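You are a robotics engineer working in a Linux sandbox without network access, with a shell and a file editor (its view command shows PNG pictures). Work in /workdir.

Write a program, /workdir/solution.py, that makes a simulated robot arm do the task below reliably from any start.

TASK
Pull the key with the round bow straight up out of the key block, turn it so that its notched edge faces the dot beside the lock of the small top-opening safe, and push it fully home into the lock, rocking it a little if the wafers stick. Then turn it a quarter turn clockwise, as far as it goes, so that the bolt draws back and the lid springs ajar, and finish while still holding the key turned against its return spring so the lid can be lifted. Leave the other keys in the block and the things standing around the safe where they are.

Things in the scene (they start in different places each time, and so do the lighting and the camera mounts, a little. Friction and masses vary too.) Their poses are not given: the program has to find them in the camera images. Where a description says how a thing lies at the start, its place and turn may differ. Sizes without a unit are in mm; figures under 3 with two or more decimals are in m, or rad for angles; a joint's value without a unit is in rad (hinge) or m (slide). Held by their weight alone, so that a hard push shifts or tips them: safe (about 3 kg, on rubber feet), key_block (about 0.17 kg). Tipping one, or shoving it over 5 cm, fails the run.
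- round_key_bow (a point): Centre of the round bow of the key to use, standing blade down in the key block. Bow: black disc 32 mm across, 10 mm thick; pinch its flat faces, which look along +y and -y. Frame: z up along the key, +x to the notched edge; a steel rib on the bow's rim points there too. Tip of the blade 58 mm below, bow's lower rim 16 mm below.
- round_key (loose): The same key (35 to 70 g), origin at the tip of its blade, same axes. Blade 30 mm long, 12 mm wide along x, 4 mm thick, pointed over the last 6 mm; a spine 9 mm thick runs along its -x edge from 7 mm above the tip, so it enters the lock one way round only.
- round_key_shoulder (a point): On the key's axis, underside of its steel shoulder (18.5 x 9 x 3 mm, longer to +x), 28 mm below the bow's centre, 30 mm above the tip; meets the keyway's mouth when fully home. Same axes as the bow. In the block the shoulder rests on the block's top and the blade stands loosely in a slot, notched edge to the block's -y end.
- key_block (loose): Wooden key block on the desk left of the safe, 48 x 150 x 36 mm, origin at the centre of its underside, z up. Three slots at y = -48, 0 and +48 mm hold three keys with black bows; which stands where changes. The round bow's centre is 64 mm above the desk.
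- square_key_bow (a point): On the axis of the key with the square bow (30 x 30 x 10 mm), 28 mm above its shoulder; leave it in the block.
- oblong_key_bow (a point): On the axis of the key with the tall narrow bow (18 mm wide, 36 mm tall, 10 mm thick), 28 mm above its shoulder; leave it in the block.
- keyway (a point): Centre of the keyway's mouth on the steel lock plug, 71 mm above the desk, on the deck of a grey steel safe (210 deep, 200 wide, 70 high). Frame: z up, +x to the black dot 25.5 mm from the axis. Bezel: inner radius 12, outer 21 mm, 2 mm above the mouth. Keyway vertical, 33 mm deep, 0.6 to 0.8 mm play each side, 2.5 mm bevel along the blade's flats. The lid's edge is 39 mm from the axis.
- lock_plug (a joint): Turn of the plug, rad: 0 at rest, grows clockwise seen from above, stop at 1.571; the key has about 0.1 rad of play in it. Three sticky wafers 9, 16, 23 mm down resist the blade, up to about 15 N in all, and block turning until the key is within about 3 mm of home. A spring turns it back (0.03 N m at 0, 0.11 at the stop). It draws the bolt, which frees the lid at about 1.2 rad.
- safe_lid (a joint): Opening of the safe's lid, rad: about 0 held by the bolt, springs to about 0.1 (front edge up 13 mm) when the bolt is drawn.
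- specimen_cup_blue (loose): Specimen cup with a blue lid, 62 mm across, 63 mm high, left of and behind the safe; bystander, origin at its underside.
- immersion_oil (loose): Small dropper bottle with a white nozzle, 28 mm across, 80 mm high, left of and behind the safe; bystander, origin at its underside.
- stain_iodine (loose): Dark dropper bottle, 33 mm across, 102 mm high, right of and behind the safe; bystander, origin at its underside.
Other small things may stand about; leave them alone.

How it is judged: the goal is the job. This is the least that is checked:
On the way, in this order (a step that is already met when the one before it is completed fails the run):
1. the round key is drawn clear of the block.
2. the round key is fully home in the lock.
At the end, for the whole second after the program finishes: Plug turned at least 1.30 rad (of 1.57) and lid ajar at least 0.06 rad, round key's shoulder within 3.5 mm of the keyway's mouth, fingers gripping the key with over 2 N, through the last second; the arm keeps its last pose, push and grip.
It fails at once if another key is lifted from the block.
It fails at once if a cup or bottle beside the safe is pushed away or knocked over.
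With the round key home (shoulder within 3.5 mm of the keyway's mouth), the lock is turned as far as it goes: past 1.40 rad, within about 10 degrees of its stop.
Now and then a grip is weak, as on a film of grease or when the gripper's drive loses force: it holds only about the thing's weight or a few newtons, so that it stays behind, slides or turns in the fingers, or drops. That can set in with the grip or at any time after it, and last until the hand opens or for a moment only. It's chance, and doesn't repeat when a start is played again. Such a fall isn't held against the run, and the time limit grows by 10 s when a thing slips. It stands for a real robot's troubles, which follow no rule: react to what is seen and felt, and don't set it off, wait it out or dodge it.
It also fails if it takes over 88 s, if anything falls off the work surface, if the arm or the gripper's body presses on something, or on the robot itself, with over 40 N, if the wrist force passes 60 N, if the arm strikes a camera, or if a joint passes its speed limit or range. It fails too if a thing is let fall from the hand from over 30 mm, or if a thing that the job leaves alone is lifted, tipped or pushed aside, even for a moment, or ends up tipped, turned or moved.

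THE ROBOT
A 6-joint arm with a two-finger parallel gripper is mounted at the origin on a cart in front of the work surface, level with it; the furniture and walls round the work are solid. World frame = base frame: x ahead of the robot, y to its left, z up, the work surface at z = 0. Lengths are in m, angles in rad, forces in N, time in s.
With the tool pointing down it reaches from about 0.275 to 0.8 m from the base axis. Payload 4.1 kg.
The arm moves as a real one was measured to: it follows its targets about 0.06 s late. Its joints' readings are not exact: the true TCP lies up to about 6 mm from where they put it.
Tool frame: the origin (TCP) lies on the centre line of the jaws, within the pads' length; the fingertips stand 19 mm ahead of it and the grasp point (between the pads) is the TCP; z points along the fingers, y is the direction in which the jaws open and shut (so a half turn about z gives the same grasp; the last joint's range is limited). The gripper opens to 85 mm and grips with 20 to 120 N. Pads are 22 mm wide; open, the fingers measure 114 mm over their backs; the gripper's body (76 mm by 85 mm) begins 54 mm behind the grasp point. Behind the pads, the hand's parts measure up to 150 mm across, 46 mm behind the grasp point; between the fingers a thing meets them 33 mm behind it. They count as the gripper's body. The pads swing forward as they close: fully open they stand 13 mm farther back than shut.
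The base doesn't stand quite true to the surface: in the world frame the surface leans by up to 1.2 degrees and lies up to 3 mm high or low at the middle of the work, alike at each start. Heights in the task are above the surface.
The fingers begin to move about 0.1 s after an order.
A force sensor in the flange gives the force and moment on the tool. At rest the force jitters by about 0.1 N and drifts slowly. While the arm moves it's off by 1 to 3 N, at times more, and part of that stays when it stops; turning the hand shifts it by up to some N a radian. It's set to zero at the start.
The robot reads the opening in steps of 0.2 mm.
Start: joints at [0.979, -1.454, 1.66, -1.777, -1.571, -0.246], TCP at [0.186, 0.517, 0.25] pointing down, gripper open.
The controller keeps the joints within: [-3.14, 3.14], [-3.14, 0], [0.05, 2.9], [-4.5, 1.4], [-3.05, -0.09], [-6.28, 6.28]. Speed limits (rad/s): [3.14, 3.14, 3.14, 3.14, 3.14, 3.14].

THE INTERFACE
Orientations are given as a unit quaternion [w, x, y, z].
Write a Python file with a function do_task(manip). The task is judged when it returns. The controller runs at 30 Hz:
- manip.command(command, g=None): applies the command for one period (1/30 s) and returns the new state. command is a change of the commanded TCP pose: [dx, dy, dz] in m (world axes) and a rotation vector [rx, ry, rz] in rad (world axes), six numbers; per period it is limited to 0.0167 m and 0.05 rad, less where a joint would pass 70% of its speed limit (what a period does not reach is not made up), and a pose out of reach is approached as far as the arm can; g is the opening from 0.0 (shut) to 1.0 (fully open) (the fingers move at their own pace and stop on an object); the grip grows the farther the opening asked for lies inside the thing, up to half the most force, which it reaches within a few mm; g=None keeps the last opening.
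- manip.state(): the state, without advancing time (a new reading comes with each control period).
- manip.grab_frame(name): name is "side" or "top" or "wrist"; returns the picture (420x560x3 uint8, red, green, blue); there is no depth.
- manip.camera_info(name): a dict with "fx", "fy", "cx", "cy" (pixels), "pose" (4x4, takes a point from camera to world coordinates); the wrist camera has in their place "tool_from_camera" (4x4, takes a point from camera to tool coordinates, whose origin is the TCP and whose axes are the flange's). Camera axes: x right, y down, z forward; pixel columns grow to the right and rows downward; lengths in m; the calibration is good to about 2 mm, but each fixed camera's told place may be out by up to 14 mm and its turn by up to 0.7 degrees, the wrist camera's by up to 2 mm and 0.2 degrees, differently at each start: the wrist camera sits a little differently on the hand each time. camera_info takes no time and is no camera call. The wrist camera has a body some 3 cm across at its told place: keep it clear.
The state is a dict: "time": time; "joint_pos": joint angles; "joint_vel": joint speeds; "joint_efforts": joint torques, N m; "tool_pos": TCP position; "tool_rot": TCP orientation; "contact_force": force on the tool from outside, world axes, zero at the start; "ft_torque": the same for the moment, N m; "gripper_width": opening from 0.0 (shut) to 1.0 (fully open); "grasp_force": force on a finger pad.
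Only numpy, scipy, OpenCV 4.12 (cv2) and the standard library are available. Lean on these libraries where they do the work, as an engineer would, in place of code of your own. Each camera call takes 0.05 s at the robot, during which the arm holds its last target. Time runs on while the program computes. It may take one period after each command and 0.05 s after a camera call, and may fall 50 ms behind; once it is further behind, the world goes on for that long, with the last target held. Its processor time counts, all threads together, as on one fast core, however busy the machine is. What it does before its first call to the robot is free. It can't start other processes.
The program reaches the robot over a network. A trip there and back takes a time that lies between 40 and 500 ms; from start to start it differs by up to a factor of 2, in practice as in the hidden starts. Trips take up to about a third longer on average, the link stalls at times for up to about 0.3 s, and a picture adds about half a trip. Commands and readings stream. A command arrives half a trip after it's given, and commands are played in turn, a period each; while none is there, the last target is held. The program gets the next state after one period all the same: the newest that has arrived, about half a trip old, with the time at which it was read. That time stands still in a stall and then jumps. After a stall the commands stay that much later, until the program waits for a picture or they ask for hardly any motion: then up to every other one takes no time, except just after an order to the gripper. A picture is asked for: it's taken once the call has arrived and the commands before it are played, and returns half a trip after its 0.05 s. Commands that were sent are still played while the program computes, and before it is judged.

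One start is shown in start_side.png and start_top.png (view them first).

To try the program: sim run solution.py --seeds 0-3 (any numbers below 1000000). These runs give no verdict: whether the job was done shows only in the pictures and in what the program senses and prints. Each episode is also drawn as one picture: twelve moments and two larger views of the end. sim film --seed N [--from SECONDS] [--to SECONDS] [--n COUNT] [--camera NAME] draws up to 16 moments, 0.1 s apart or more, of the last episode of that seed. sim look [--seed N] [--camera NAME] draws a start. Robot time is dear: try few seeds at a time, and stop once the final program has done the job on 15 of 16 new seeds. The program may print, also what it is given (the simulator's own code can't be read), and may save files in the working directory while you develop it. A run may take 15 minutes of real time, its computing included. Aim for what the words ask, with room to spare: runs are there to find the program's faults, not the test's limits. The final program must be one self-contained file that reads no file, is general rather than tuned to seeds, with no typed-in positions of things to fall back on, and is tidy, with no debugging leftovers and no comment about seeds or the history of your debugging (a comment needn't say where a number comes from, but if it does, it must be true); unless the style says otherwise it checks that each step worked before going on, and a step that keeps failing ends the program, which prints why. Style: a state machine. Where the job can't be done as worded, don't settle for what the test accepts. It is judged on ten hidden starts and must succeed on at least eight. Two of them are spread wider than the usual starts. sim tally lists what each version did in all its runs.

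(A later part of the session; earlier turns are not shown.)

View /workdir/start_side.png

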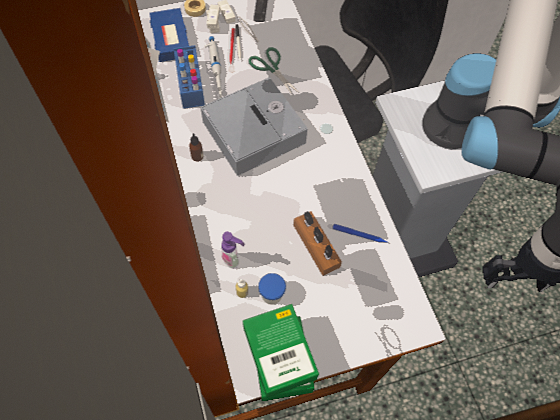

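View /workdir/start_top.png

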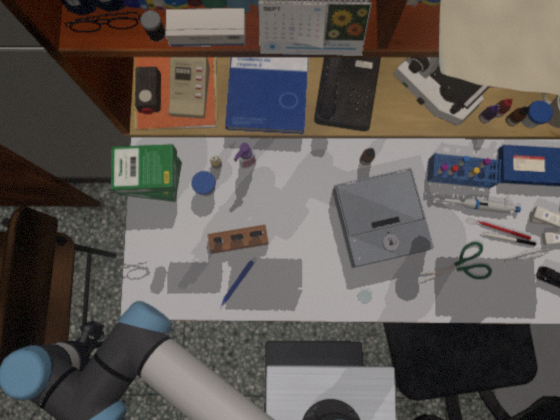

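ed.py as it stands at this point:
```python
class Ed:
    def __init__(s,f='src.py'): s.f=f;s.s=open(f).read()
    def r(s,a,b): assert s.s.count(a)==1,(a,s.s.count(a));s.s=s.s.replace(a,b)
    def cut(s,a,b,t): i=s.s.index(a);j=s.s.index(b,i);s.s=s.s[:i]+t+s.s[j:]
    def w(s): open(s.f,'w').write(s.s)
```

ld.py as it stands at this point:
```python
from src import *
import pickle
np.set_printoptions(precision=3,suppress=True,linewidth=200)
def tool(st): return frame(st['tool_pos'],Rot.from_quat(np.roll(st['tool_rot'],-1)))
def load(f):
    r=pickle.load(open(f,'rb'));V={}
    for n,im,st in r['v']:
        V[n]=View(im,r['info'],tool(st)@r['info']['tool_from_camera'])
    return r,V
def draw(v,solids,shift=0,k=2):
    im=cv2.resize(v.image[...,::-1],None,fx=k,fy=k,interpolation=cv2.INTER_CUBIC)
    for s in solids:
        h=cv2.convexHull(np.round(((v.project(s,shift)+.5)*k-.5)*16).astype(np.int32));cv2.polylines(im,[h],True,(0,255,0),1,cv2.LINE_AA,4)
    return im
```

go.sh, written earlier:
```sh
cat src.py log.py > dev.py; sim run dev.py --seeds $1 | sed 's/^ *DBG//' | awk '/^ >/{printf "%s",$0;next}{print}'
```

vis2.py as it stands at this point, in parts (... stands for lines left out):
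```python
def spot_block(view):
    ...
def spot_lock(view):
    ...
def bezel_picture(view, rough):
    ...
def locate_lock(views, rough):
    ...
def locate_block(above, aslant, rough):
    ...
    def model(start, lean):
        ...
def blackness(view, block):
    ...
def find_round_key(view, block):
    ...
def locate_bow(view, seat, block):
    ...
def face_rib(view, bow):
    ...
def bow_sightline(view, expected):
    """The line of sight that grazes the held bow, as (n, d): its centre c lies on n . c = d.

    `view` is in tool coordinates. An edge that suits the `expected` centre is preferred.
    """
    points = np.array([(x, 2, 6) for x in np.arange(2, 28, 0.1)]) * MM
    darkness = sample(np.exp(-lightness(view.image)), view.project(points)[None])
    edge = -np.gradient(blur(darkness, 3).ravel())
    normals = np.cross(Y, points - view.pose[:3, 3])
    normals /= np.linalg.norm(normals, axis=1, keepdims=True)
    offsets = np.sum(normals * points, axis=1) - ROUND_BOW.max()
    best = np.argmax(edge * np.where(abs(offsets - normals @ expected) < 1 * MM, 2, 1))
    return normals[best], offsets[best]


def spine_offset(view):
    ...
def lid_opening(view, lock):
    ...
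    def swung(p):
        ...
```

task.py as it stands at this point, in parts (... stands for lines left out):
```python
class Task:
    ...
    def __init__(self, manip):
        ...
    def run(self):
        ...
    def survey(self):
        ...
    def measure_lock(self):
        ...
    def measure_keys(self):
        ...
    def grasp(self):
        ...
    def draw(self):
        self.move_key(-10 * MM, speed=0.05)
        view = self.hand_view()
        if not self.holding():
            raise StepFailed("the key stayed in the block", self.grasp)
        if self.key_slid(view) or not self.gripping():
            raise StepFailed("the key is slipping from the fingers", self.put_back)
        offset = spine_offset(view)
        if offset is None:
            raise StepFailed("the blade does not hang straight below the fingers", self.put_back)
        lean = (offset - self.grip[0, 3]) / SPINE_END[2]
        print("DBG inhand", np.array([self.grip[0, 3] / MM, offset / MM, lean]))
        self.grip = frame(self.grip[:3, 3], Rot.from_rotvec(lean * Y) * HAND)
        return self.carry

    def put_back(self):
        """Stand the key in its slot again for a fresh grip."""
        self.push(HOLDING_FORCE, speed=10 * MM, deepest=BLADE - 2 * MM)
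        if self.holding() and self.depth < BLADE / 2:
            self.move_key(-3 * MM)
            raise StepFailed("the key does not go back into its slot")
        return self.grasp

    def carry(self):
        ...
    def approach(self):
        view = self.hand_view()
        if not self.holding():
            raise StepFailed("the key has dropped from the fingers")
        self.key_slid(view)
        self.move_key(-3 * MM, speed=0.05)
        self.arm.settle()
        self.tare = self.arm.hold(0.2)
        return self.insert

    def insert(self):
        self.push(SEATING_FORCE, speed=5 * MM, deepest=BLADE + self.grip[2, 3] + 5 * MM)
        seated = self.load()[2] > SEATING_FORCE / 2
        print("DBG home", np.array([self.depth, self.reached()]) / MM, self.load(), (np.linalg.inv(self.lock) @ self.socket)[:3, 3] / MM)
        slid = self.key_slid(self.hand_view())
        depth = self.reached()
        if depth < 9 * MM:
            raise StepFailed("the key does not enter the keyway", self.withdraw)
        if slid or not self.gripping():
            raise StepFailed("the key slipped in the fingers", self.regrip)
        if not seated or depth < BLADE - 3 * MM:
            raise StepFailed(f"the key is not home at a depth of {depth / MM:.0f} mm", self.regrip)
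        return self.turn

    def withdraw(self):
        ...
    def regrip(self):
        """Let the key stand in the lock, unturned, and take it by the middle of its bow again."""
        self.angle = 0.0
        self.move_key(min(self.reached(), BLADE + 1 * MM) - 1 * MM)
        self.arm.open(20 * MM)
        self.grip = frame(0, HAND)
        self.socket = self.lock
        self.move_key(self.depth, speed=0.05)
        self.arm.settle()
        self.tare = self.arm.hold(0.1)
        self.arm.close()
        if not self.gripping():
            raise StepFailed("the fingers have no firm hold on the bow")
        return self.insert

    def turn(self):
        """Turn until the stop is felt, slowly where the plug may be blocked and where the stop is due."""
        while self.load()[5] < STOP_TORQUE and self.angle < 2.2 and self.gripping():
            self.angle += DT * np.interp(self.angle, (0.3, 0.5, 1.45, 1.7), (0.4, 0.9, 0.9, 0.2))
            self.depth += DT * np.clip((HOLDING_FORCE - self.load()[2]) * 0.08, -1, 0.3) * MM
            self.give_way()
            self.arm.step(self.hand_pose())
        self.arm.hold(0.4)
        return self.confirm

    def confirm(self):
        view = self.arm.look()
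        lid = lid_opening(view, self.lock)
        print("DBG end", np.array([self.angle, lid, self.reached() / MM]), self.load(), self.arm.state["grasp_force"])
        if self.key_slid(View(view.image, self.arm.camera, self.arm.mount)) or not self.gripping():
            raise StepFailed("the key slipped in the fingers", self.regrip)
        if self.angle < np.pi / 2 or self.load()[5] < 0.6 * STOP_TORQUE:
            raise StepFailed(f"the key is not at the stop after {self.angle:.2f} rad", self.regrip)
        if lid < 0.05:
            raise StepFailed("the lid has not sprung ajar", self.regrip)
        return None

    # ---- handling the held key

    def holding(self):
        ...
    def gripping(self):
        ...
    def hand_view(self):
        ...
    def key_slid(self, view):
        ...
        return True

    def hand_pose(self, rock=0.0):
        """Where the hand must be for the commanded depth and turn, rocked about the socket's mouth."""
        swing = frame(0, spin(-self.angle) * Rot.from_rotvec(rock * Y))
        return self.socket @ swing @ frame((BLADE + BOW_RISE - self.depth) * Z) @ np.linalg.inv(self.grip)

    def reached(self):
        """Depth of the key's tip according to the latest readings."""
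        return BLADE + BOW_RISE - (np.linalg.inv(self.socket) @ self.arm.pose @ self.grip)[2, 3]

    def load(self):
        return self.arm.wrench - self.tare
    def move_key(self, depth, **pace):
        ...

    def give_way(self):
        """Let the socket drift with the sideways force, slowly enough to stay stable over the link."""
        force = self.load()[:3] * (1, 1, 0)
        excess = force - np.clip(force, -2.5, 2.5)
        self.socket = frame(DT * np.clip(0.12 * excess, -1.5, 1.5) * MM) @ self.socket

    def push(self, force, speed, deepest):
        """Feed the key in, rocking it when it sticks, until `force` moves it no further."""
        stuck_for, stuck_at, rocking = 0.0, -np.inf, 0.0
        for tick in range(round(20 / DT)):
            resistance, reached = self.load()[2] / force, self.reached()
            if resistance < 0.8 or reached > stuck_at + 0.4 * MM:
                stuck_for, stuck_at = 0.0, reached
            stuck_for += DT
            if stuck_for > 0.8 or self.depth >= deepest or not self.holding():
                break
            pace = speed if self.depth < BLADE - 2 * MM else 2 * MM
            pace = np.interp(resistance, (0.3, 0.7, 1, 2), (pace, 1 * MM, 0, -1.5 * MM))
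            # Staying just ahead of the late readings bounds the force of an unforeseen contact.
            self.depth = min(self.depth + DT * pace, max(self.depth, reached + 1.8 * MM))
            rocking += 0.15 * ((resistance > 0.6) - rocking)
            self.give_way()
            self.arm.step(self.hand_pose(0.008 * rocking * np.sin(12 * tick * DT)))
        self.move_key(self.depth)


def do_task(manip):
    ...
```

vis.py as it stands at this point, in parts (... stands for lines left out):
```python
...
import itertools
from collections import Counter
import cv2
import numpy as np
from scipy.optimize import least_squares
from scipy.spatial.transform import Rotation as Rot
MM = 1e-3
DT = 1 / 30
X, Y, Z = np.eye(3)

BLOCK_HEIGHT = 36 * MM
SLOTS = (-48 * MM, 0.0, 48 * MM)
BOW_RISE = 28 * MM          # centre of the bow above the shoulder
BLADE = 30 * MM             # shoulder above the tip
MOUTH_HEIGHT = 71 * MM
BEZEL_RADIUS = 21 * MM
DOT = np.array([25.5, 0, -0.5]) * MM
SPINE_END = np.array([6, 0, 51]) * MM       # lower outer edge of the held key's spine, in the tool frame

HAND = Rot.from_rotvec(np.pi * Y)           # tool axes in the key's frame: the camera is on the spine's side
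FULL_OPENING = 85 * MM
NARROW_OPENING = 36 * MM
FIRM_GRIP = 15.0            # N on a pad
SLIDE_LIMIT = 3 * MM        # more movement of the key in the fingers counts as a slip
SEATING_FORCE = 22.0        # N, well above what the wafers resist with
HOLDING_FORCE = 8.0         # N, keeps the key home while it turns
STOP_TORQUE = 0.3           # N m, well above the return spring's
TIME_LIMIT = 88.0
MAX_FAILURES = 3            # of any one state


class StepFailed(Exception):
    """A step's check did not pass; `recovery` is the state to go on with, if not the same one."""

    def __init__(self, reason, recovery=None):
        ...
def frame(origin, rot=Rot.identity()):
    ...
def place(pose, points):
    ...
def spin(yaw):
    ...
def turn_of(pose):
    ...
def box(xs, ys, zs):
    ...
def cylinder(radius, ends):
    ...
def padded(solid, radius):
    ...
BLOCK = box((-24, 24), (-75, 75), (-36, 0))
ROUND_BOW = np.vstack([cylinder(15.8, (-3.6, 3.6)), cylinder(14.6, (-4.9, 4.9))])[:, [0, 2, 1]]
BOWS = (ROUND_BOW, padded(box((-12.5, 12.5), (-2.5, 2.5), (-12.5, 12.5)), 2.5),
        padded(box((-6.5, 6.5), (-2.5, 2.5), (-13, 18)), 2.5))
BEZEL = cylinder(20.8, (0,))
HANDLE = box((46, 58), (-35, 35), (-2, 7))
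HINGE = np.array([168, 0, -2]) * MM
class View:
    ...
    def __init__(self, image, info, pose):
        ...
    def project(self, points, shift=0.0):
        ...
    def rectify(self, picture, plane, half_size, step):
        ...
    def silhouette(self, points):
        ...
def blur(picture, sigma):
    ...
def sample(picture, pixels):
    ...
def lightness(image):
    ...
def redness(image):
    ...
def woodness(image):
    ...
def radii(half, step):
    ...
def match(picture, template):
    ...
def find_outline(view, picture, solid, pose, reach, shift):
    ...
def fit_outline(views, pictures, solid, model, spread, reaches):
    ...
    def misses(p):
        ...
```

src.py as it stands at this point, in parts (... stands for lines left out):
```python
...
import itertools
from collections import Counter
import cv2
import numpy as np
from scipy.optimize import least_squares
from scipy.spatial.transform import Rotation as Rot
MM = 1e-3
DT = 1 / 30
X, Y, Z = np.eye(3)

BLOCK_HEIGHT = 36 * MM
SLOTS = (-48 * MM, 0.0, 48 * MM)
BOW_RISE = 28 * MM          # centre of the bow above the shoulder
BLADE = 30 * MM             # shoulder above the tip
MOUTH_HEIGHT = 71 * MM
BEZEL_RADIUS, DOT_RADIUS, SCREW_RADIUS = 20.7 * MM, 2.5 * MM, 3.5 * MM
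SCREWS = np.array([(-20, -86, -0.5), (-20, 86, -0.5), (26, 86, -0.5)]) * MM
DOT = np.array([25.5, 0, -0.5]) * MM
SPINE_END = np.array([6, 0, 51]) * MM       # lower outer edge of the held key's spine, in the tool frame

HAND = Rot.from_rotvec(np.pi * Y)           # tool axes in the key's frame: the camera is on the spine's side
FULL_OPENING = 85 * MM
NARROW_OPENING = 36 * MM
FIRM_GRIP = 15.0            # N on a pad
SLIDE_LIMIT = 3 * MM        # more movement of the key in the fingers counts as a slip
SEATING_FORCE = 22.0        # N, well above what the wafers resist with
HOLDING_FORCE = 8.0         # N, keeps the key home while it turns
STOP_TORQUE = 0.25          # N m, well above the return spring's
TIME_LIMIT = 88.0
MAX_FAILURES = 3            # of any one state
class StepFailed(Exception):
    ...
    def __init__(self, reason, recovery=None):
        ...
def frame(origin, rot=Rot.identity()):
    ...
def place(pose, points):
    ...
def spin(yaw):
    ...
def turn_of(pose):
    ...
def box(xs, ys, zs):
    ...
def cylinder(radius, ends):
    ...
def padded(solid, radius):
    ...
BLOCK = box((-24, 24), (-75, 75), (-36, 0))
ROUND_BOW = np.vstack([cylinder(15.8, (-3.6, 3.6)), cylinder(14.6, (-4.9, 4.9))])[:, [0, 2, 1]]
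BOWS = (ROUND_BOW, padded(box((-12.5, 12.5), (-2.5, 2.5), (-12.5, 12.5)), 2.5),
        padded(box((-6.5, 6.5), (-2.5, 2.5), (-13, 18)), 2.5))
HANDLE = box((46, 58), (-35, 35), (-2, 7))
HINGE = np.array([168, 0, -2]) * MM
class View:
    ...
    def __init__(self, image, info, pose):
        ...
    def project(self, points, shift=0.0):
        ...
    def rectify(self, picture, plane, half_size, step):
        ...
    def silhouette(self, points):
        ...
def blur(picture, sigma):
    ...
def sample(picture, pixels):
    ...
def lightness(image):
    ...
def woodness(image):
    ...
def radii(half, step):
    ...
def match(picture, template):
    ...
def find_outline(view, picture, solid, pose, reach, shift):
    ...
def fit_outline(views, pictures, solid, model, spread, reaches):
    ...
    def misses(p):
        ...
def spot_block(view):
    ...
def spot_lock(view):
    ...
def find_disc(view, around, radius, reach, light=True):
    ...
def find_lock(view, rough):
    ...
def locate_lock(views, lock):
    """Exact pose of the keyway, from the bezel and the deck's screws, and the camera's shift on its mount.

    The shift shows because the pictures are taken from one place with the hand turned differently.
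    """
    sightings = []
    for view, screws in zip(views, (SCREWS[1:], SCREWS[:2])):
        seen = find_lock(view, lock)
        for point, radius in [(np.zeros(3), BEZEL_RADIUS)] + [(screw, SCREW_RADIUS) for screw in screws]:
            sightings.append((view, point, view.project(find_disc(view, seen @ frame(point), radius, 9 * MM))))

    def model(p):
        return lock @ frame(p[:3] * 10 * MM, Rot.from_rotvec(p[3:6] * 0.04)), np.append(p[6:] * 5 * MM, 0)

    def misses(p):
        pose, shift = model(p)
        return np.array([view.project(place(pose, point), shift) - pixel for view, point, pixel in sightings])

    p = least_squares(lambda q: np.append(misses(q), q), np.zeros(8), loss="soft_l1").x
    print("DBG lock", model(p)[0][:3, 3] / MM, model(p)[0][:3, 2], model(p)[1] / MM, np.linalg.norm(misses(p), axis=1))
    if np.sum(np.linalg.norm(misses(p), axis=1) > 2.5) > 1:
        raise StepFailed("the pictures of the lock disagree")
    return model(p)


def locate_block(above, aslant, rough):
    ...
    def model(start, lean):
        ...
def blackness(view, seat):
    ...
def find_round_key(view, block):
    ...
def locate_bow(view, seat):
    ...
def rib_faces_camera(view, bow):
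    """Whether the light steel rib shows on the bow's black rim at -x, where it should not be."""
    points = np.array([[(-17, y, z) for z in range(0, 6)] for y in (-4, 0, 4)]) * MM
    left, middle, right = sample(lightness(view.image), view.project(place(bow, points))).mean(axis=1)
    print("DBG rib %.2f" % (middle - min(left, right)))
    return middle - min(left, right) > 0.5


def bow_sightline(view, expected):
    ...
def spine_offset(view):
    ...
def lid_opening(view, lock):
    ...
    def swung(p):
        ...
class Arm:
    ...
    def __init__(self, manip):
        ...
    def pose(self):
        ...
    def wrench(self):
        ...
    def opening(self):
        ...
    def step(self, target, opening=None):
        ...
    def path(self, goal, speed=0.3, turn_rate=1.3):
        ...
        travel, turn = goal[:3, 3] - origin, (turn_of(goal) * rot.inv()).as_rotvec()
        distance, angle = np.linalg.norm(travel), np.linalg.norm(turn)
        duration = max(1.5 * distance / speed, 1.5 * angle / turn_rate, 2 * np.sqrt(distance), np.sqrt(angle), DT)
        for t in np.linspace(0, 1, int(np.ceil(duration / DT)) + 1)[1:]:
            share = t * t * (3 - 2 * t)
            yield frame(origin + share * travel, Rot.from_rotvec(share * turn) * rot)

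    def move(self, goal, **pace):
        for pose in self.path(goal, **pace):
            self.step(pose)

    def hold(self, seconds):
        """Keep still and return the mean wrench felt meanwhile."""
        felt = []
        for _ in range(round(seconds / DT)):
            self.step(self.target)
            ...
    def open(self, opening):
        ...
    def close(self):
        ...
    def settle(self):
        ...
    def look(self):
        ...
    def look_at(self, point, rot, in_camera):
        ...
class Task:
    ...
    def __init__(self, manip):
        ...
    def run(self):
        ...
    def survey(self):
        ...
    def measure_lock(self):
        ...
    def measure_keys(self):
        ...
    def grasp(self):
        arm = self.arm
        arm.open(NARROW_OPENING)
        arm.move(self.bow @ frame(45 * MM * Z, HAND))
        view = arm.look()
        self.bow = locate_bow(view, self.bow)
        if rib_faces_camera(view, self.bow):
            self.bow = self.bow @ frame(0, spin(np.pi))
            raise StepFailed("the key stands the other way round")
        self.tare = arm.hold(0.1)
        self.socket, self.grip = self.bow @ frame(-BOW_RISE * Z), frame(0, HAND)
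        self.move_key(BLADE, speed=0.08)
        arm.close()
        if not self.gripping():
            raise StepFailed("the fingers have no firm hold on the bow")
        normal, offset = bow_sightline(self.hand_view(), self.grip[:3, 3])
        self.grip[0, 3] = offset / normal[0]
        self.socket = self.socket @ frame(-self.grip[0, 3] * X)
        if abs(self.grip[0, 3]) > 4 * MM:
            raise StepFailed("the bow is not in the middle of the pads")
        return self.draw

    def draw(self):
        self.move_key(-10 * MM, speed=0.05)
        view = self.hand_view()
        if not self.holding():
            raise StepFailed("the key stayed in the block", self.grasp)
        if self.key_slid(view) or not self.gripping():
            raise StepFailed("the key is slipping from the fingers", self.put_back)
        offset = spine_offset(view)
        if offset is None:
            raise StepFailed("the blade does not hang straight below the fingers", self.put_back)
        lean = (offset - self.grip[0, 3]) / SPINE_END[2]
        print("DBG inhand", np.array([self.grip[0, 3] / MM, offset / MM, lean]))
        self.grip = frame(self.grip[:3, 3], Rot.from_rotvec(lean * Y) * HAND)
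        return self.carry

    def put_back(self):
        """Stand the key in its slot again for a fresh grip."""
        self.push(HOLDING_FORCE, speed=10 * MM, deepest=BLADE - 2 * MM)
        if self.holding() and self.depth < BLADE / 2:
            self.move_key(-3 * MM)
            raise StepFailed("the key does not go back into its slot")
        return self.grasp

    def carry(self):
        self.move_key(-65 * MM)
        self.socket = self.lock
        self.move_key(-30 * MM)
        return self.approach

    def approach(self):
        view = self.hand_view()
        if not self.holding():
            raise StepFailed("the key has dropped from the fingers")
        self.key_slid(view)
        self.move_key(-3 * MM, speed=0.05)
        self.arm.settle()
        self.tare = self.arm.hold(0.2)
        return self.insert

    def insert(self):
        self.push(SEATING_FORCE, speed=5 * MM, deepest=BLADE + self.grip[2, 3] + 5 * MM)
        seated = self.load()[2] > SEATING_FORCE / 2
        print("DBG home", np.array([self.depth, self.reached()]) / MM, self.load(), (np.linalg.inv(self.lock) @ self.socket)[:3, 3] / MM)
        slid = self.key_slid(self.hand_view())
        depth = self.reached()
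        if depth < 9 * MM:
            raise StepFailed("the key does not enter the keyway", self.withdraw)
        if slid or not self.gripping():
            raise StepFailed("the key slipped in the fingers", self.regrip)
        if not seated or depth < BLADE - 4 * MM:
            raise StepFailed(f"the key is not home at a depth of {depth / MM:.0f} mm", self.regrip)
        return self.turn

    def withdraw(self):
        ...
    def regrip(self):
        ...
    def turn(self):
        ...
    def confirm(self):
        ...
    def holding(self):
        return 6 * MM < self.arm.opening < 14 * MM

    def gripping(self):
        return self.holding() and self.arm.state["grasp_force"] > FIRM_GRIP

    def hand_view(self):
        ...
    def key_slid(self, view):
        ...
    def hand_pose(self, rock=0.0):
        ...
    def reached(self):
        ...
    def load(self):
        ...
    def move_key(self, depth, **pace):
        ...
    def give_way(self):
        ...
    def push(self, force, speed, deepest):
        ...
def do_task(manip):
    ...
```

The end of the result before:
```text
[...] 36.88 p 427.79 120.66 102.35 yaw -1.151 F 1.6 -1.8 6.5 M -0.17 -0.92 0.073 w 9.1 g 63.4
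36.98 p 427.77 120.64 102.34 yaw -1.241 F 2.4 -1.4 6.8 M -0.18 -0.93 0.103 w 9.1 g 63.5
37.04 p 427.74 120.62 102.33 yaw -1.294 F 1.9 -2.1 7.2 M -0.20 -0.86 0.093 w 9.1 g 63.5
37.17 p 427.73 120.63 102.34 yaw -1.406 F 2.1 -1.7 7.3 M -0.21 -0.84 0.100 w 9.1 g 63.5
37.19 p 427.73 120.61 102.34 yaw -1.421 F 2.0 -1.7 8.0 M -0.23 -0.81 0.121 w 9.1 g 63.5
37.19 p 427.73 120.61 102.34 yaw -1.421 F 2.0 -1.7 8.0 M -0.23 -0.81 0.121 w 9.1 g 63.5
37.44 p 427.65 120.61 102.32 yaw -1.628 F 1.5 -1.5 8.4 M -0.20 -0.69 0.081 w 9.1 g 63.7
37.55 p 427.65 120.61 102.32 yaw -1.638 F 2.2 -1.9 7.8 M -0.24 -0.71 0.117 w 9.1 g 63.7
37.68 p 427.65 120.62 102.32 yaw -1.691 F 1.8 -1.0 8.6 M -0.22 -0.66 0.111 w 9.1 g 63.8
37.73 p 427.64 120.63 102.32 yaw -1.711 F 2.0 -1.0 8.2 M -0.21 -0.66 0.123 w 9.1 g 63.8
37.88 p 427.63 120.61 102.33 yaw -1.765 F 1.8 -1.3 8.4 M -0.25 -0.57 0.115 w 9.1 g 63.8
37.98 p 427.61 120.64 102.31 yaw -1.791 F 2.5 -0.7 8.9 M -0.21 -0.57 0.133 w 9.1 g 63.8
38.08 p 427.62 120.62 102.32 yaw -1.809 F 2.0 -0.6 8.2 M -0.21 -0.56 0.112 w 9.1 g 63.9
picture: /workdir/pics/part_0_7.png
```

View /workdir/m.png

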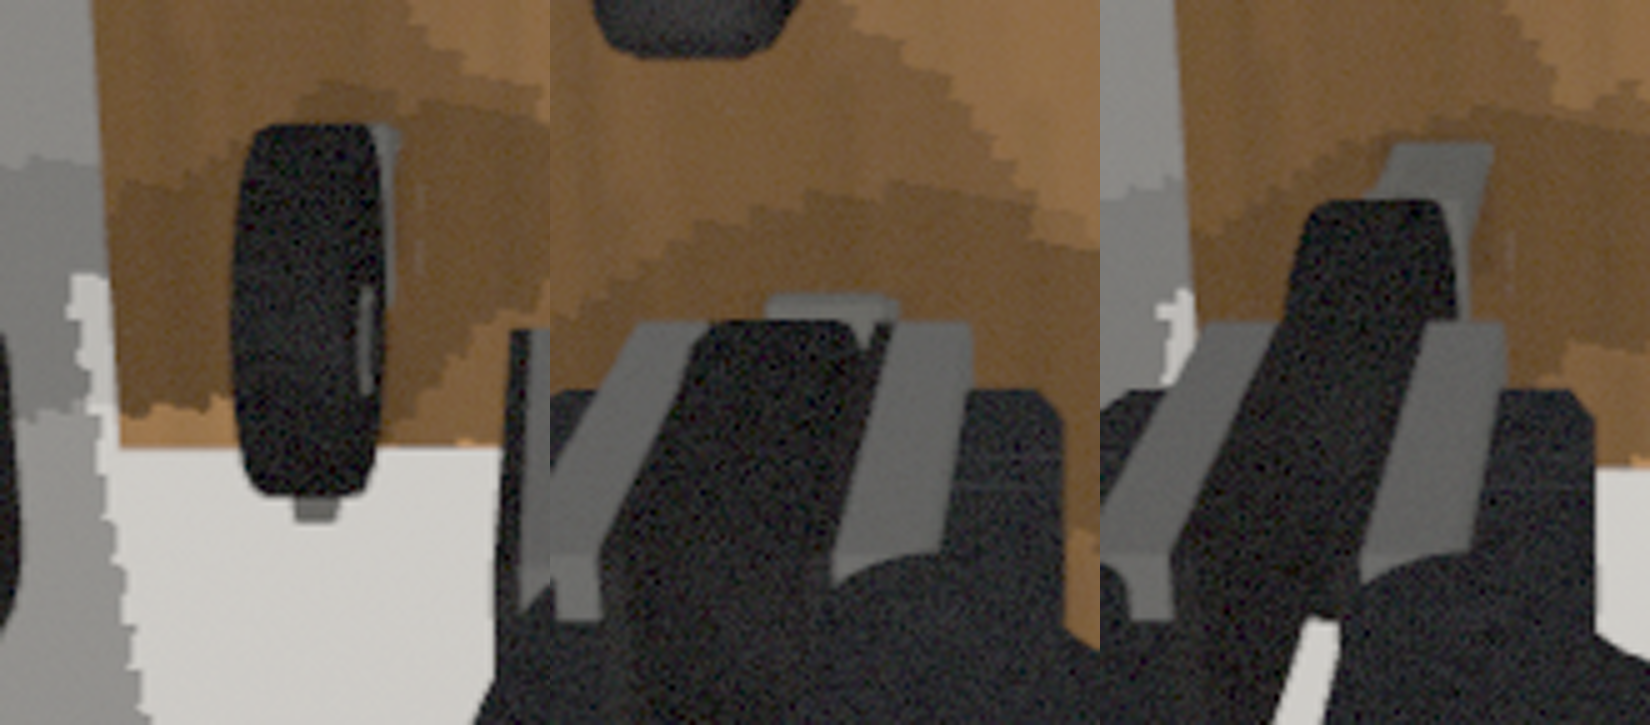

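```bash
cd /workdir; python3 - <<'E'
from ed import Ed
e=Ed()
e.cut('    points = np.array([(x, 2, 6)','    normals = np.cross','''    points = np.array([(15, 1.5, z) for z in np.arange(-18, 45, 0.2)]) * MM
    strip = points + np.array([-1, 0, 1])[:, None, None] * MM * Y
    light = sample(view.image.mean(axis=2, dtype=np.float32), view.project(strip)).mean(axis=0)
    edge = -np.gradient(blur(1 / (light + 15), 3).ravel())
''')
e.r('< 1 * MM, 2, 1))','< 1 * MM, 1.5, 1))')
e.r('''        self.move_key(-10 * MM, speed=0.05)
        view''','''        self.depth = -10 * MM
        for pose in self.arm.path(self.hand_pose(), speed=0.05):
            if not self.gripping():
                break
            self.arm.step(pose)
        self.depth = self.depth_at(self.arm.target)
        view''')
e.r('''        if self.holding() and self.depth < BLADE / 2:
''','''        if self.holding() and not self.key_slid(self.hand_view()) and self.depth < BLADE / 2:
''')
e.cut('    def reached','    def load','''    def depth_at(self, hand):
        return BLADE + BOW_RISE - (np.linalg.inv(self.socket) @ hand @ self.grip)[2, 3]

    def reached(self):
        """Depth of the key's tip according to the latest readings."""
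        return self.depth_at(self.arm.pose)

''')
e.r('''        slid = self.key_slid(self.hand_view())
''','''        if not self.holding():
            raise StepFailed("the key has dropped from the fingers", self.regrip)
        self.key_slid(self.hand_view())
''')
e.r('if slid or not','if abs(self.grip[2, 3]) > SLIDE_LIMIT or not')
e.r('''        self.move_key(min(self.reached(), BLADE + 1 * MM) - 1 * MM)
''','''        depth = min(self.reached(), BLADE) if self.holding() else FIRST_WAFER
        self.move_key(self.reached() - 0.5 * MM)
''')
e.r('self.move_key(self.depth, speed=0.05)','self.move_key(depth, speed=0.05)')
e.r('depth < 9 * MM','depth < FIRST_WAFER')
e.r('MOUTH_HEIGHT = 71 * MM\n','MOUTH_HEIGHT = 71 * MM\nFIRST_WAFER = 9 * MM\n')
e.cut('    def turn(self)','    def confirm','''    def turn(self):
        """Turn most of the way, starting slowly in case the plug is blocked."""
        while self.angle < 1.55:
            if not self.gripping():
                raise StepFailed("the grip has gone weak", self.regrip)
            if self.load()[5] > BLOCKED_TORQUE:
                raise StepFailed("the plug is blocked", self.regrip)
            self.twist(np.interp(self.angle, (0.3, 0.5, 1.35, 1.55), (0.4, 0.9, 0.9, 0.3)))
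        return self.find_stop

    def find_stop(self):
        """Creep on through the key's play until the torque rises above the return spring's."""
        spring = self.arm.hold(0.3)[5]
        while self.arm.wrench[5] < spring + STOP_TORQUE and self.angle < 2.2 and self.gripping():
            self.twist(0.2)
        if self.arm.hold(0.4)[5] < spring + 0.7 * STOP_TORQUE:
            raise StepFailed("the plug's stop is not felt", self.regrip)
        return self.confirm

''')
e.cut('        if self.angle < np.pi / 2 or','        if lid <','')
e.r('''    def push(self''','''    def twist(self, rate):
        """One period of turning, with the key pressed lightly home."""
        self.angle += DT * rate
        self.depth += DT * np.clip((HOLDING_FORCE - self.load()[2]) * 0.08, -1, 0.3) * MM
        self.give_way()
        self.arm.step(self.hand_pose())

    def push(self''')
e.cut('STOP_TORQUE =','MAX_FAILURES','''BLOCKED_TORQUE = 0.45       # N m, well above the return spring's torque plus the sensor's drift
STOP_TORQUE = 0.15          # N m on top of the return spring's
''')
e.r('(-20, -86, -0.5), (-20, 86, -0.5), (26, 86, -0.5)','(-20, -86, 0), (-20, 86, 0), (26, 86, 0)')
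e.r('[(np.zeros(3), BEZEL_RADIUS)]','[(BEZEL_RIM, BEZEL_RADIUS)]')
e.r('SCREWS = ','BEZEL_RIM = np.array([0, 0, 0.8]) * MM\nSCREWS = ')
e.w()
E
cat > t9.py <<'E'
from ld import *
import glob
for f in glob.glob('d/r*.pkl'):
    r,V=load(f)
    if len(V)<9: continue
    o=[]
    for i in range(7,len(V)):
        n,d=bow_sightline(View(V[i].image,r['info'],r['info']['tool_from_camera']),np.array([0,0,1.]));o.append(d/n[2]*1e3)
    print(f,np.array(o))
E
python3 t9.py; sh go.sh 7-12
```

```text
d/r34882.pkl [-1.326 -1.125 -1.125 -1.125 -1.125]
d/r56120.pkl [1.901 1.901 0.49  0.49  0.691]
d/r66423.pkl [8.952 8.952 8.952 8.952 8.952]
d/r29957.pkl [6.133 6.738 6.939 6.939 6.738]
d/r85422.pkl [ 4.119 28.628]
d/r57696.pkl [5.328 5.328 5.328 5.328 5.328]
d/r82286.pkl [-0.519 -0.519 -0.519 -0.721 -0.721]
d/r89720.pkl [-1.125 -1.125 -1.125 -0.721 -1.125 -0.721 -0.721 -1.125]
d/r99336.pkl [4.32 4.32 4.32 4.32 4.32]
seed 7: ran (41.2 s, 0.79 s of it while the program computed)
  peaks (forces smoothed over 0.04 s; joint_speed as a share of its limit): {'wrist_N': 22.37, 'joint_speed': 0.57}
  printed:
 > survey 0.0 > measure_lock 0.0 lock [487.757  38.655  74.639] [ 0.003 -0.01   1.   ] [1.63  1.608 0.   ] [0.186 0.225 0.088 0.451 0.285 0.161]
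 > measure_keys 9.0 block [457.594 332.562  41.824] [ 0.013 -0.005  1.   ] [ 0.519 -0.471 -1.402] 1.0
 keys (0, 2, 1) [0.231 0.103]
 > grasp 14.2 bow [0.159 0.445 0.   ] 0.95
 rib -0.06
 > draw 17.9 slide 0.0
 inhand [0.217 0.3   0.002]
 > carry 19.9 > approach 21.8 slide 0.0
 > insert 24.1 home [32.298 31.169] [-5.75   1.044 19.904  0.353  1.594  0.002] [-1.022 -0.119 -0.013]
 slide 0.0
 > turn 34.4 > find_stop 36.8 > confirm 39.3 lid 0.8888888888888888
 end [ 1.91   0.093 30.846] [ 3.544  0.113  8.572  0.273 -0.143  0.429] 63.977755308151245
 slide 0.0
    The key is home and held at the stop, and the lid is ajar.
    log 85422
seed 8: ran (44.13 s, 0.79 s of it while the program computed)
  peaks (forces smoothed over 0.04 s; joint_speed as a share of its limit): {'wrist_N': 25.27, 'joint_speed': 0.51}
  printed:
 > survey 0.0 > measure_lock 0.0 lock [444.319   5.448  74.618] [ 0.002 -0.011  1.   ] [1.736 1.121 0.   ] [0.136 0.173 0.305 0.245 0.017 0.237]
 > measure_keys 9.7 block [480.847 274.63   41.722] [ 0.015 -0.008  1.   ] [ 0.541  0.555 -1.449] 1.0
 keys (0, 2, 1) [0.25  0.101]
 > grasp 14.8 bow [-0.116  0.447  0.   ] 0.86
 rib 0.07
 > draw 19.0 slide 0.2
 inhand [ 0.215  0.    -0.004]
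 > carry 21.3 > approach 23.9 slide 0.2
 > insert 26.5 home [31.225 30.312] [-5.894  1.103 20.411  0.301  1.767  0.011] [-1.179  0.192 -0.018]
 slide 0.0
 > turn 37.0 > find_stop 39.3 > confirm 42.0 lid 0.8809523809523809
 end [ 1.95   0.096 29.947] [-0.243 -1.606  7.612  0.742 -2.059  0.316] 63.985995054244995
 slide 0.2
    The key is home and held at the stop, and the lid is ajar.
    log 35551
seed 9: ran (44.48 s, 0.95 s of it while the program computed)
  peaks (forces smoothed over 0.04 s; joint_speed as a share of its limit): {'wrist_N': 23.92, 'joint_speed': 0.49}
  printed:
 > survey 0.0 > measure_lock 0.0 lock [491.375  17.902  74.472] [ 0.   -0.01  1.  ] [0.411 1.814 0.   ] [0.139 0.159 0.073 0.075 0.066 0.045]
 > measure_keys 9.4 block [485.864 407.05   42.44 ] [ 0.018 -0.006  1.   ] [ 0.845 -0.328 -1.072] 1.0
 keys (2, 1, 0) [0.432 0.077]
 > grasp 14.9 bow [ 0.485  1.466 -0.   ] 0.72
 rib -0.00
 > draw 19.0 slide 0.0
 inhand [-0.116 -0.1    0.   ]
 > carry 21.1 > approach 23.8 slide 0.0
 > insert 26.1 home [32.762 31.637] [-6.076  1.06  21.294  0.275  1.83  -0.007] [-0.808  0.127 -0.015]
 slide 0.0
 > turn 37.6 > find_stop 40.0 > confirm 42.5 lid 0.891566265060241
 end [ 1.903  0.097 31.262] [ 2.348 -3.224  9.076 -0.099  0.222  0.421] 64.02708649635315
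 slide 0.0
    The key is home and held at the stop, and the lid is ajar.
    log 36112
seed 10: ran (47.4 s, 0.84 s of it while the program computed)
  peaks (forces smoothed over 0.04 s; joint_speed as a share of its limit): {'wrist_N': 27.07, 'joint_speed': 0.6}
  printed:
 > survey 0.0 > measure_lock 0.0 lock [459.516 -92.875  71.797] [ 0.005 -0.002  1.   ] [2.563 0.464 0.   ] [0.531 0.224 0.177 0.532 0.425 0.079]
 > measure_keys 10.6 block [431.327 229.811  39.955] [ 0.017 -0.005  1.   ] [ 1.002 -0.817 -1.599] 0.992
 keys (0, 2, 1) [0.248 0.102]
 > grasp 16.2 bow [ 0.305  0.591 -0.   ] 0.84
 rib -0.08
 > draw 20.6 slide 0.0
 inhand [ 0.127 -0.1   -0.004]
 > carry 22.8 > approach 24.8 slide 0.0
 > insert 27.4 home [31.449 30.371] [-6.965  3.691 23.364  1.071  1.907 -0.005] [-1.092 -0.035 -0.02 ]
 slide 0.0
 > turn 40.3 > find_stop 42.7 > confirm 45.1 lid 0.9012345679012346
 end [ 1.91   0.1   30.002] [ 2.838  2.688  7.761 -0.057 -1.38   0.507] 63.84027600288391
 slide 0.0
    The key is home and held at the stop, and the lid is ajar.
    log 96770
seed 11: ran (45.47 s, 0.8 s of it while the program computed)
  peaks (forces smoothed over 0.04 s; joint_speed as a share of its limit): {'wrist_N': 29.22, 'joint_speed': 0.57}
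  printed:
 > survey 0.0 > measure_lock 0.0 lock [450.904  43.991  73.348] [ 0.007 -0.007  1.   ] [0.412 0.031 0.   ] [0.357 0.032 0.326 0.136 0.264 0.156]
 > measure_keys 9.6 block [430.891 383.389  41.716] [ 0.011 -0.005  1.   ] [ 0.367 -0.367 -1.269] 0.9672131147540983
 keys (2, 1, 0) [0.261 0.101]
 > grasp 15.1 bow [0.266 1.247 0.   ] 0.86
 rib 0.12
 > draw 19.4 slide -0.2
 inhand [0.124 0.2   0.001]
 > carry 21.7 > approach 24.1 slide 0.0
 > insert 26.6 home [32.024 31.06 ] [-6.902  1.891 23.02   0.46   2.131  0.032] [-1.061 -0.236 -0.012]
 slide 0.0
 > turn 38.3 > find_stop 40.7 > confirm 43.2 lid 0.9135802469135802
 end [ 1.93   0.095 30.681] [ 2.199 -0.858  7.661  0.353 -1.388  0.468] 64.08246159553528
 slide 0.0
    The key is home and held at the stop, and the lid is ajar.
    log 89720
seed 12: ran (41.02 s, 0.81 s of it while the program computed)
  peaks (forces smoothed over 0.04 s; joint_speed as a share of its limit): {'wrist_N': 21.94, 'joint_speed': 0.5}
  printed:
 > survey 0.0 > measure_lock 0.0 lock [509.692 -64.311  74.348] [-0.005 -0.003  1.   ] [1.283 2.327 0.   ] [0.028 0.074 0.06  0.243 0.142 0.117]
 > measure_keys 9.1 block [502.905 178.006  40.02 ] [ 0.017 -0.005  1.   ] [ 0.814 -0.553 -0.719] 0.990990990990991
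 keys (0, 1, 2) [0.24 0.1 ]
 > grasp 13.6 bow [0.677 0.354 0.   ] 0.9
 rib 0.10
 > draw 17.1 slide 0.0
 inhand [0.055 0.3   0.005]
 > carry 19.0 > approach 21.4 slide 0.0
 > insert 23.5 home [32.908 31.681] [-4.66   2.875 20.23   0.757  1.504  0.004] [-0.78  -0.098 -0.013]
 slide 0.0
 > turn 34.3 > find_stop 36.7 > confirm 39.1 lid 0.9146341463414634
 end [ 1.903  0.093 31.348] [ 0.679  1.683  8.429  0.138 -0.83   0.359] 63.587855100631714
 slide 0.0
    The key is home and held at the stop, and the lid is ajar.
    log 10156
seed 7 drawn, picture: /workdir/pics/film_21_7.png
seed 8 drawn, picture: /workdir/pics/film_21_8.png
seed 9 drawn, picture: /workdir/pics/film_21_9.png
seed 10 drawn, picture: /workdir/pics/film_21_10.png
seed 11 drawn, picture: /workdir/pics/film_21_11.png
seed 12 drawn, picture: /workdir/pics/film_21_12.png
6 run
```

```bash
cd /workdir; python3 - <<'E'
from ed import Ed
e=Ed()
e.r('return 6 * MM < self.arm.opening < 14 * MM','return self.arm.opening > 5 * MM')
e.r('return self.holding() and self.arm.state','return self.holding() and self.arm.opening < 14 * MM and self.arm.state')
e.r('right) > 0.5','right) > 0.35')
e.r('45 * MM * Z, HAND','50 * MM * Z, HAND')
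e.cut('    def carry','    def insert','''    def carry(self):
        for self.socket, self.depth in ((self.socket, -65 * MM), (self.lock, -25 * MM)):
            if not self.arm.move(self.hand_pose(), proviso=self.holding):
                raise StepFailed("the key has dropped from the fingers", self.retrieve)
        return self.approach

    def approach(self):
        view = self.hand_view()
        if not self.holding():
            raise StepFailed("the key has dropped from the fingers", self.retrieve)
        self.key_slid(view)
        self.move_key(-3 * MM, speed=0.05)
        self.arm.settle()
        self.tare = self.arm.hold(0.2)
        return self.insert

    def retrieve(self):
        """A key dropped over its slot or over the keyway may still be standing in it."""
        for spot, state in ((self.bow, self.grasp), (self.lock, self.regrip)):
            if np.linalg.norm((self.arm.pose - spot)[:2, 3]) < 15 * MM:
                return state
        raise StepFailed("the key fell on the way, and its bow's faces cannot be pinched while it lies flat")

''')
e.r('''raise StepFailed("the key has dropped from the fingers", self.regrip)''','''raise StepFailed("the key has dropped from the fingers", self.retrieve)''')
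e.r('for self.socket, self.depth in ((self.socket, -65 * MM), (self.lock, -25 * MM)):\n','for socket, height in ((self.socket, 65 * MM), (self.lock, 25 * MM)):\n            self.socket, self.depth = socket, -height\n')
e.r('''    def move(self, goal, **pace):
        for pose in self.path(goal, **pace):
            self.step(pose)
''','''    def move(self, goal, proviso=lambda: True, **pace):
        """Move for as long as `proviso()` holds; returns whether it held all the way."""
        for pose in self.path(goal, **pace):
            if not proviso():
                return False
            self.step(pose)
        return True
''')
e.cut('        for pose in self.arm.path(self.hand_pose(), speed=0.05)','        self.depth = self.depth_at','        self.arm.move(self.hand_pose(), proviso=self.gripping, speed=0.05)\n')
e.r('if self.key_slid(view) or not self.gripping():','if self.key_slid(view) or not self.gripping() or self.depth > -5 * MM:')
e.w()
E
cat > inj.py <<'E'

def _inject(name,delay,dur,mm):
    S={'t':None,'done':False};orig=getattr(Task,name);oc=_Log.command
    def w(self):
        if S['t'] is None: S['t']=self.arm.state['time']+delay
        return orig(self)
    w.__name__=name;setattr(Task,name,w)
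    def cmd(s,c,g=None):
        t=s.m.state()['time']
        if S['t'] is not None and not S['done'] and t>=S['t']:
            if g: S['done']=True
            elif t>S['t']+dur: S['done']=True;g=0.
            else: g=mm/85
        return oc(s,c,g)
    _Log.command=cmd
E
cat > gi.sh <<'E'
(cat src.py log.py inj.py; echo "_inject($2)") > devi.py; sim run devi.py --seeds $1 | sed 's/^ *DBG//' | awk '/^ >/{printf "%s",$0;next}{print}'
E
sh gi.sh 13 "'insert',2,99,9.7"; sh gi.sh 14 "'draw',0.6,99,9.8"; sh gi.sh 15 "'turn',1.2,99,9.8"
```

```bash
cd /workdir; for s in $(seq 100 219); do echo $s $(sim look --seed $s --camera top | cut -d' ' -f2); done > looks.txt; cat > t10.py <<'E'
from ld import *
c=pickle.load(open('d/cams.pkl','rb'))['top'];R=[];cr=[]
for l in open('looks.txt'):
    s,f=l.split();v=View(cv2.imread(f)[...,::-1].copy(),c,c['pose'])
    try: B=spot_block(v);L=spot_lock(v)
    except StepFailed as e: print(s,f,e);continue
    R.append([int(s),*B[:2,3],np.arctan2(B[1,0],B[0,0]),np.hypot(*B[:2,3]),*L[:2,3],np.arctan2(L[1,0],L[0,0]),np.median(v.image[150:310,130:450])])
    cr.append(np.hstack([v.rectify(v.image,L,(.08,.08),.002)[0],v.rectify(v.image,B,(.04,.08),.002)[0]]))
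R=np.array(R)
for k,n in enumerate('bx by byaw br lx ly lyaw light'.split(),1): o=R[R[:,k].argsort()];print(n,o[:2,[0,k]].ravel(),o[-2:,[0,k]].ravel())
while len(cr)%12: cr.append(cr[0]*0)
cv2.imwrite('m.png',np.vstack([np.hstack(cr[i:i+12]) for i in range(0,len(cr),12)])[...,::-1])
E
python3 t10.py
```

View /workdir/m.png

```text
seed 13: ran (51.72 s, 0.88 s of it while the program computed)
  peaks (forces smoothed over 0.04 s; joint_speed as a share of its limit): {'wrist_N': 25.2, 'joint_speed': 0.55}
  printed:
 > survey 0.0 > measure_lock 0.0 lock [485.145  89.08   75.28 ] [ 0.006 -0.007  1.   ] [0.084 1.673 0.   ] [0.108 0.038 0.114 0.177 0.09  0.114]
 > measure_keys 9.5 block [423.782 394.597  43.067] [ 0.019 -0.008  1.   ] [ 0.706 -0.254 -0.174] 1.0
 keys (1, 2, 0) [0.21  0.093]
 > grasp 15.2 bow [0.563 0.213 0.   ] 0.98
 rib -0.04
 > draw 19.5 slide 0.0
 inhand [0.301 0.4   0.002]
 > carry 21.5 > approach 24.2 slide 0.0
 > insert 26.6 home [32.812 31.58 ] [-5.193  0.583 20.64   0.201  1.536  0.016] [-0.803 -0.082 -0.016]
 slide -0.4
 > turn 39.0    turn failed: the grip has gone weak
 > regrip 40.0 > insert 42.2 home [31.65  30.566] [-6.759 -0.194 20.659  0.125  2.059  0.011] [-0.702 -0.072 -0.014]
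 slide 1.1
 > turn 44.6 > find_stop 47.0 > confirm 49.6 lid 0.9012345679012346
 end [ 1.923  0.096 30.194] [-0.551  1.892  8.358 -0.391 -0.739  0.52 ] 63.13196897506714
 slide 1.1
    The key is home and held at the stop, and the lid is ajar.
    log 13997
seed 13 drawn, picture: /workdir/pics/film_22_13.png
1 run
seed 14: ran (58.93 s, 0.8 s of it while the program computed)
  peaks (forces smoothed over 0.04 s; joint_speed as a share of its limit): {'wrist_N': 23.48, 'joint_speed': 0.55}
  printed:
 > survey 0.0 > measure_lock 0.0 lock [510.99  -57.195  72.681] [ 0.006 -0.005  1.   ] [0.793 0.77  0.   ] [0.131 0.153 0.05  0.129 0.106 0.136]
 > measure_keys 9.6 block [500.593 300.453  39.743] [ 0.011 -0.002  1.   ] [ 1.058 -1.    -0.619] 1.0
 keys (0, 2, 1) [0.175 0.126]
 > grasp 15.1 bow [1.107 0.413 0.   ] 0.98
 rib 0.02
 > draw 19.2 slide -0.2
    draw failed: the key is slipping from the fingers
 > put_back 21.1 slide -0.4
 > grasp 29.4 bow [ 0.105 -0.076  0.   ] 0.98
 rib 0.07
 > draw 33.7 slide 0.0
 inhand [0.298 0.5   0.004]
 > carry 35.8 > approach 38.2 slide 0.0
 > insert 40.3 home [32.734 31.551] [-4.79   1.88  19.56   0.471  1.531  0.013] [-0.608  0.121 -0.007]
 slide 0.0
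 > turn 51.9 > find_stop 54.3 > confirm 56.9 lid 0.9036144578313253
 end [ 1.93   0.104 31.205] [ 1.007 -0.753  8.574 -0.062 -0.53   0.508] 64.13226127624512
 slide 0.0
    The key is home and held at the stop, and the lid is ajar.
    log 92613
seed 14 drawn, picture: /workdir/pics/film_23_14.png
1 run
seed 15: ran (52.52 s, 0.73 s of it while the program computed)
  peaks (forces smoothed over 0.04 s; joint_speed as a share of its limit): {'wrist_N': 26.84, 'joint_speed': 0.52}
  printed:
 > survey 0.0 > measure_lock 0.0 lock [498.067 -69.27   74.041] [ 0.007 -0.005  1.   ] [3.064 1.848 0.   ] [0.19  0.098 0.16  0.074 0.066 0.083]
 > measure_keys 10.1 block [488.27  177.847  40.43 ] [ 0.018 -0.003  1.   ] [ 0.33  -0.412 -1.077] 1.0
 keys (0, 2, 1) [0.268 0.095]
 > grasp 15.3 bow [0.318 0.553 0.   ] 0.76
 rib 0.00
 > draw 19.6 slide 0.0
 inhand [ 0.218  0.2   -0.   ]
 > carry 21.8 > approach 23.9 slide 0.4
 > insert 26.2 home [32.225 31.106] [-6.34   2.892 22.981  0.906  1.972 -0.009] [-0.822 -0.111 -0.015]
 slide 0.2
 > turn 38.4    turn failed: the grip has gone weak
 > regrip 40.1 > insert 42.9 home [31.856 30.66 ] [-5.661  2.41  21.48   0.684  1.773  0.005] [-0.614 -0.083 -0.011]
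 slide 1.5
 > turn 45.4 > find_stop 47.8 > confirm 50.4 lid 0.9878048780487805
 end [ 1.93   0.108 30.245] [2.387 0.772 8.603 0.024 0.16  0.456] 63.9509654045105
 slide 1.5
    The key is home and held at the stop, and the lid is ajar.
    log 26524
seed 15 drawn, picture: /workdir/pics/film_24_15.png
1 run
```

```text
bx [196.      0.38  209.      0.383] [181.      0.551 136.      0.591]
by [107.      0.19  154.      0.194] [203.      0.469 116.      0.472]
byaw [197.     -0.313 164.     -0.301] [111.      0.301 107.      0.306]
br [210.      0.488 196.      0.491] [186.      0.673 190.      0.69 ]
lx [209.      0.412 103.      0.416] [217.      0.552 105.      0.566]
ly [129.     -0.114 107.     -0.112] [200.      0.152 116.      0.168]
lyaw [183.     -0.279 100.     -0.209] [214.      0.209 219.      0.209]
light [141. 138. 163. 141.] [189. 186. 148. 190.]
```

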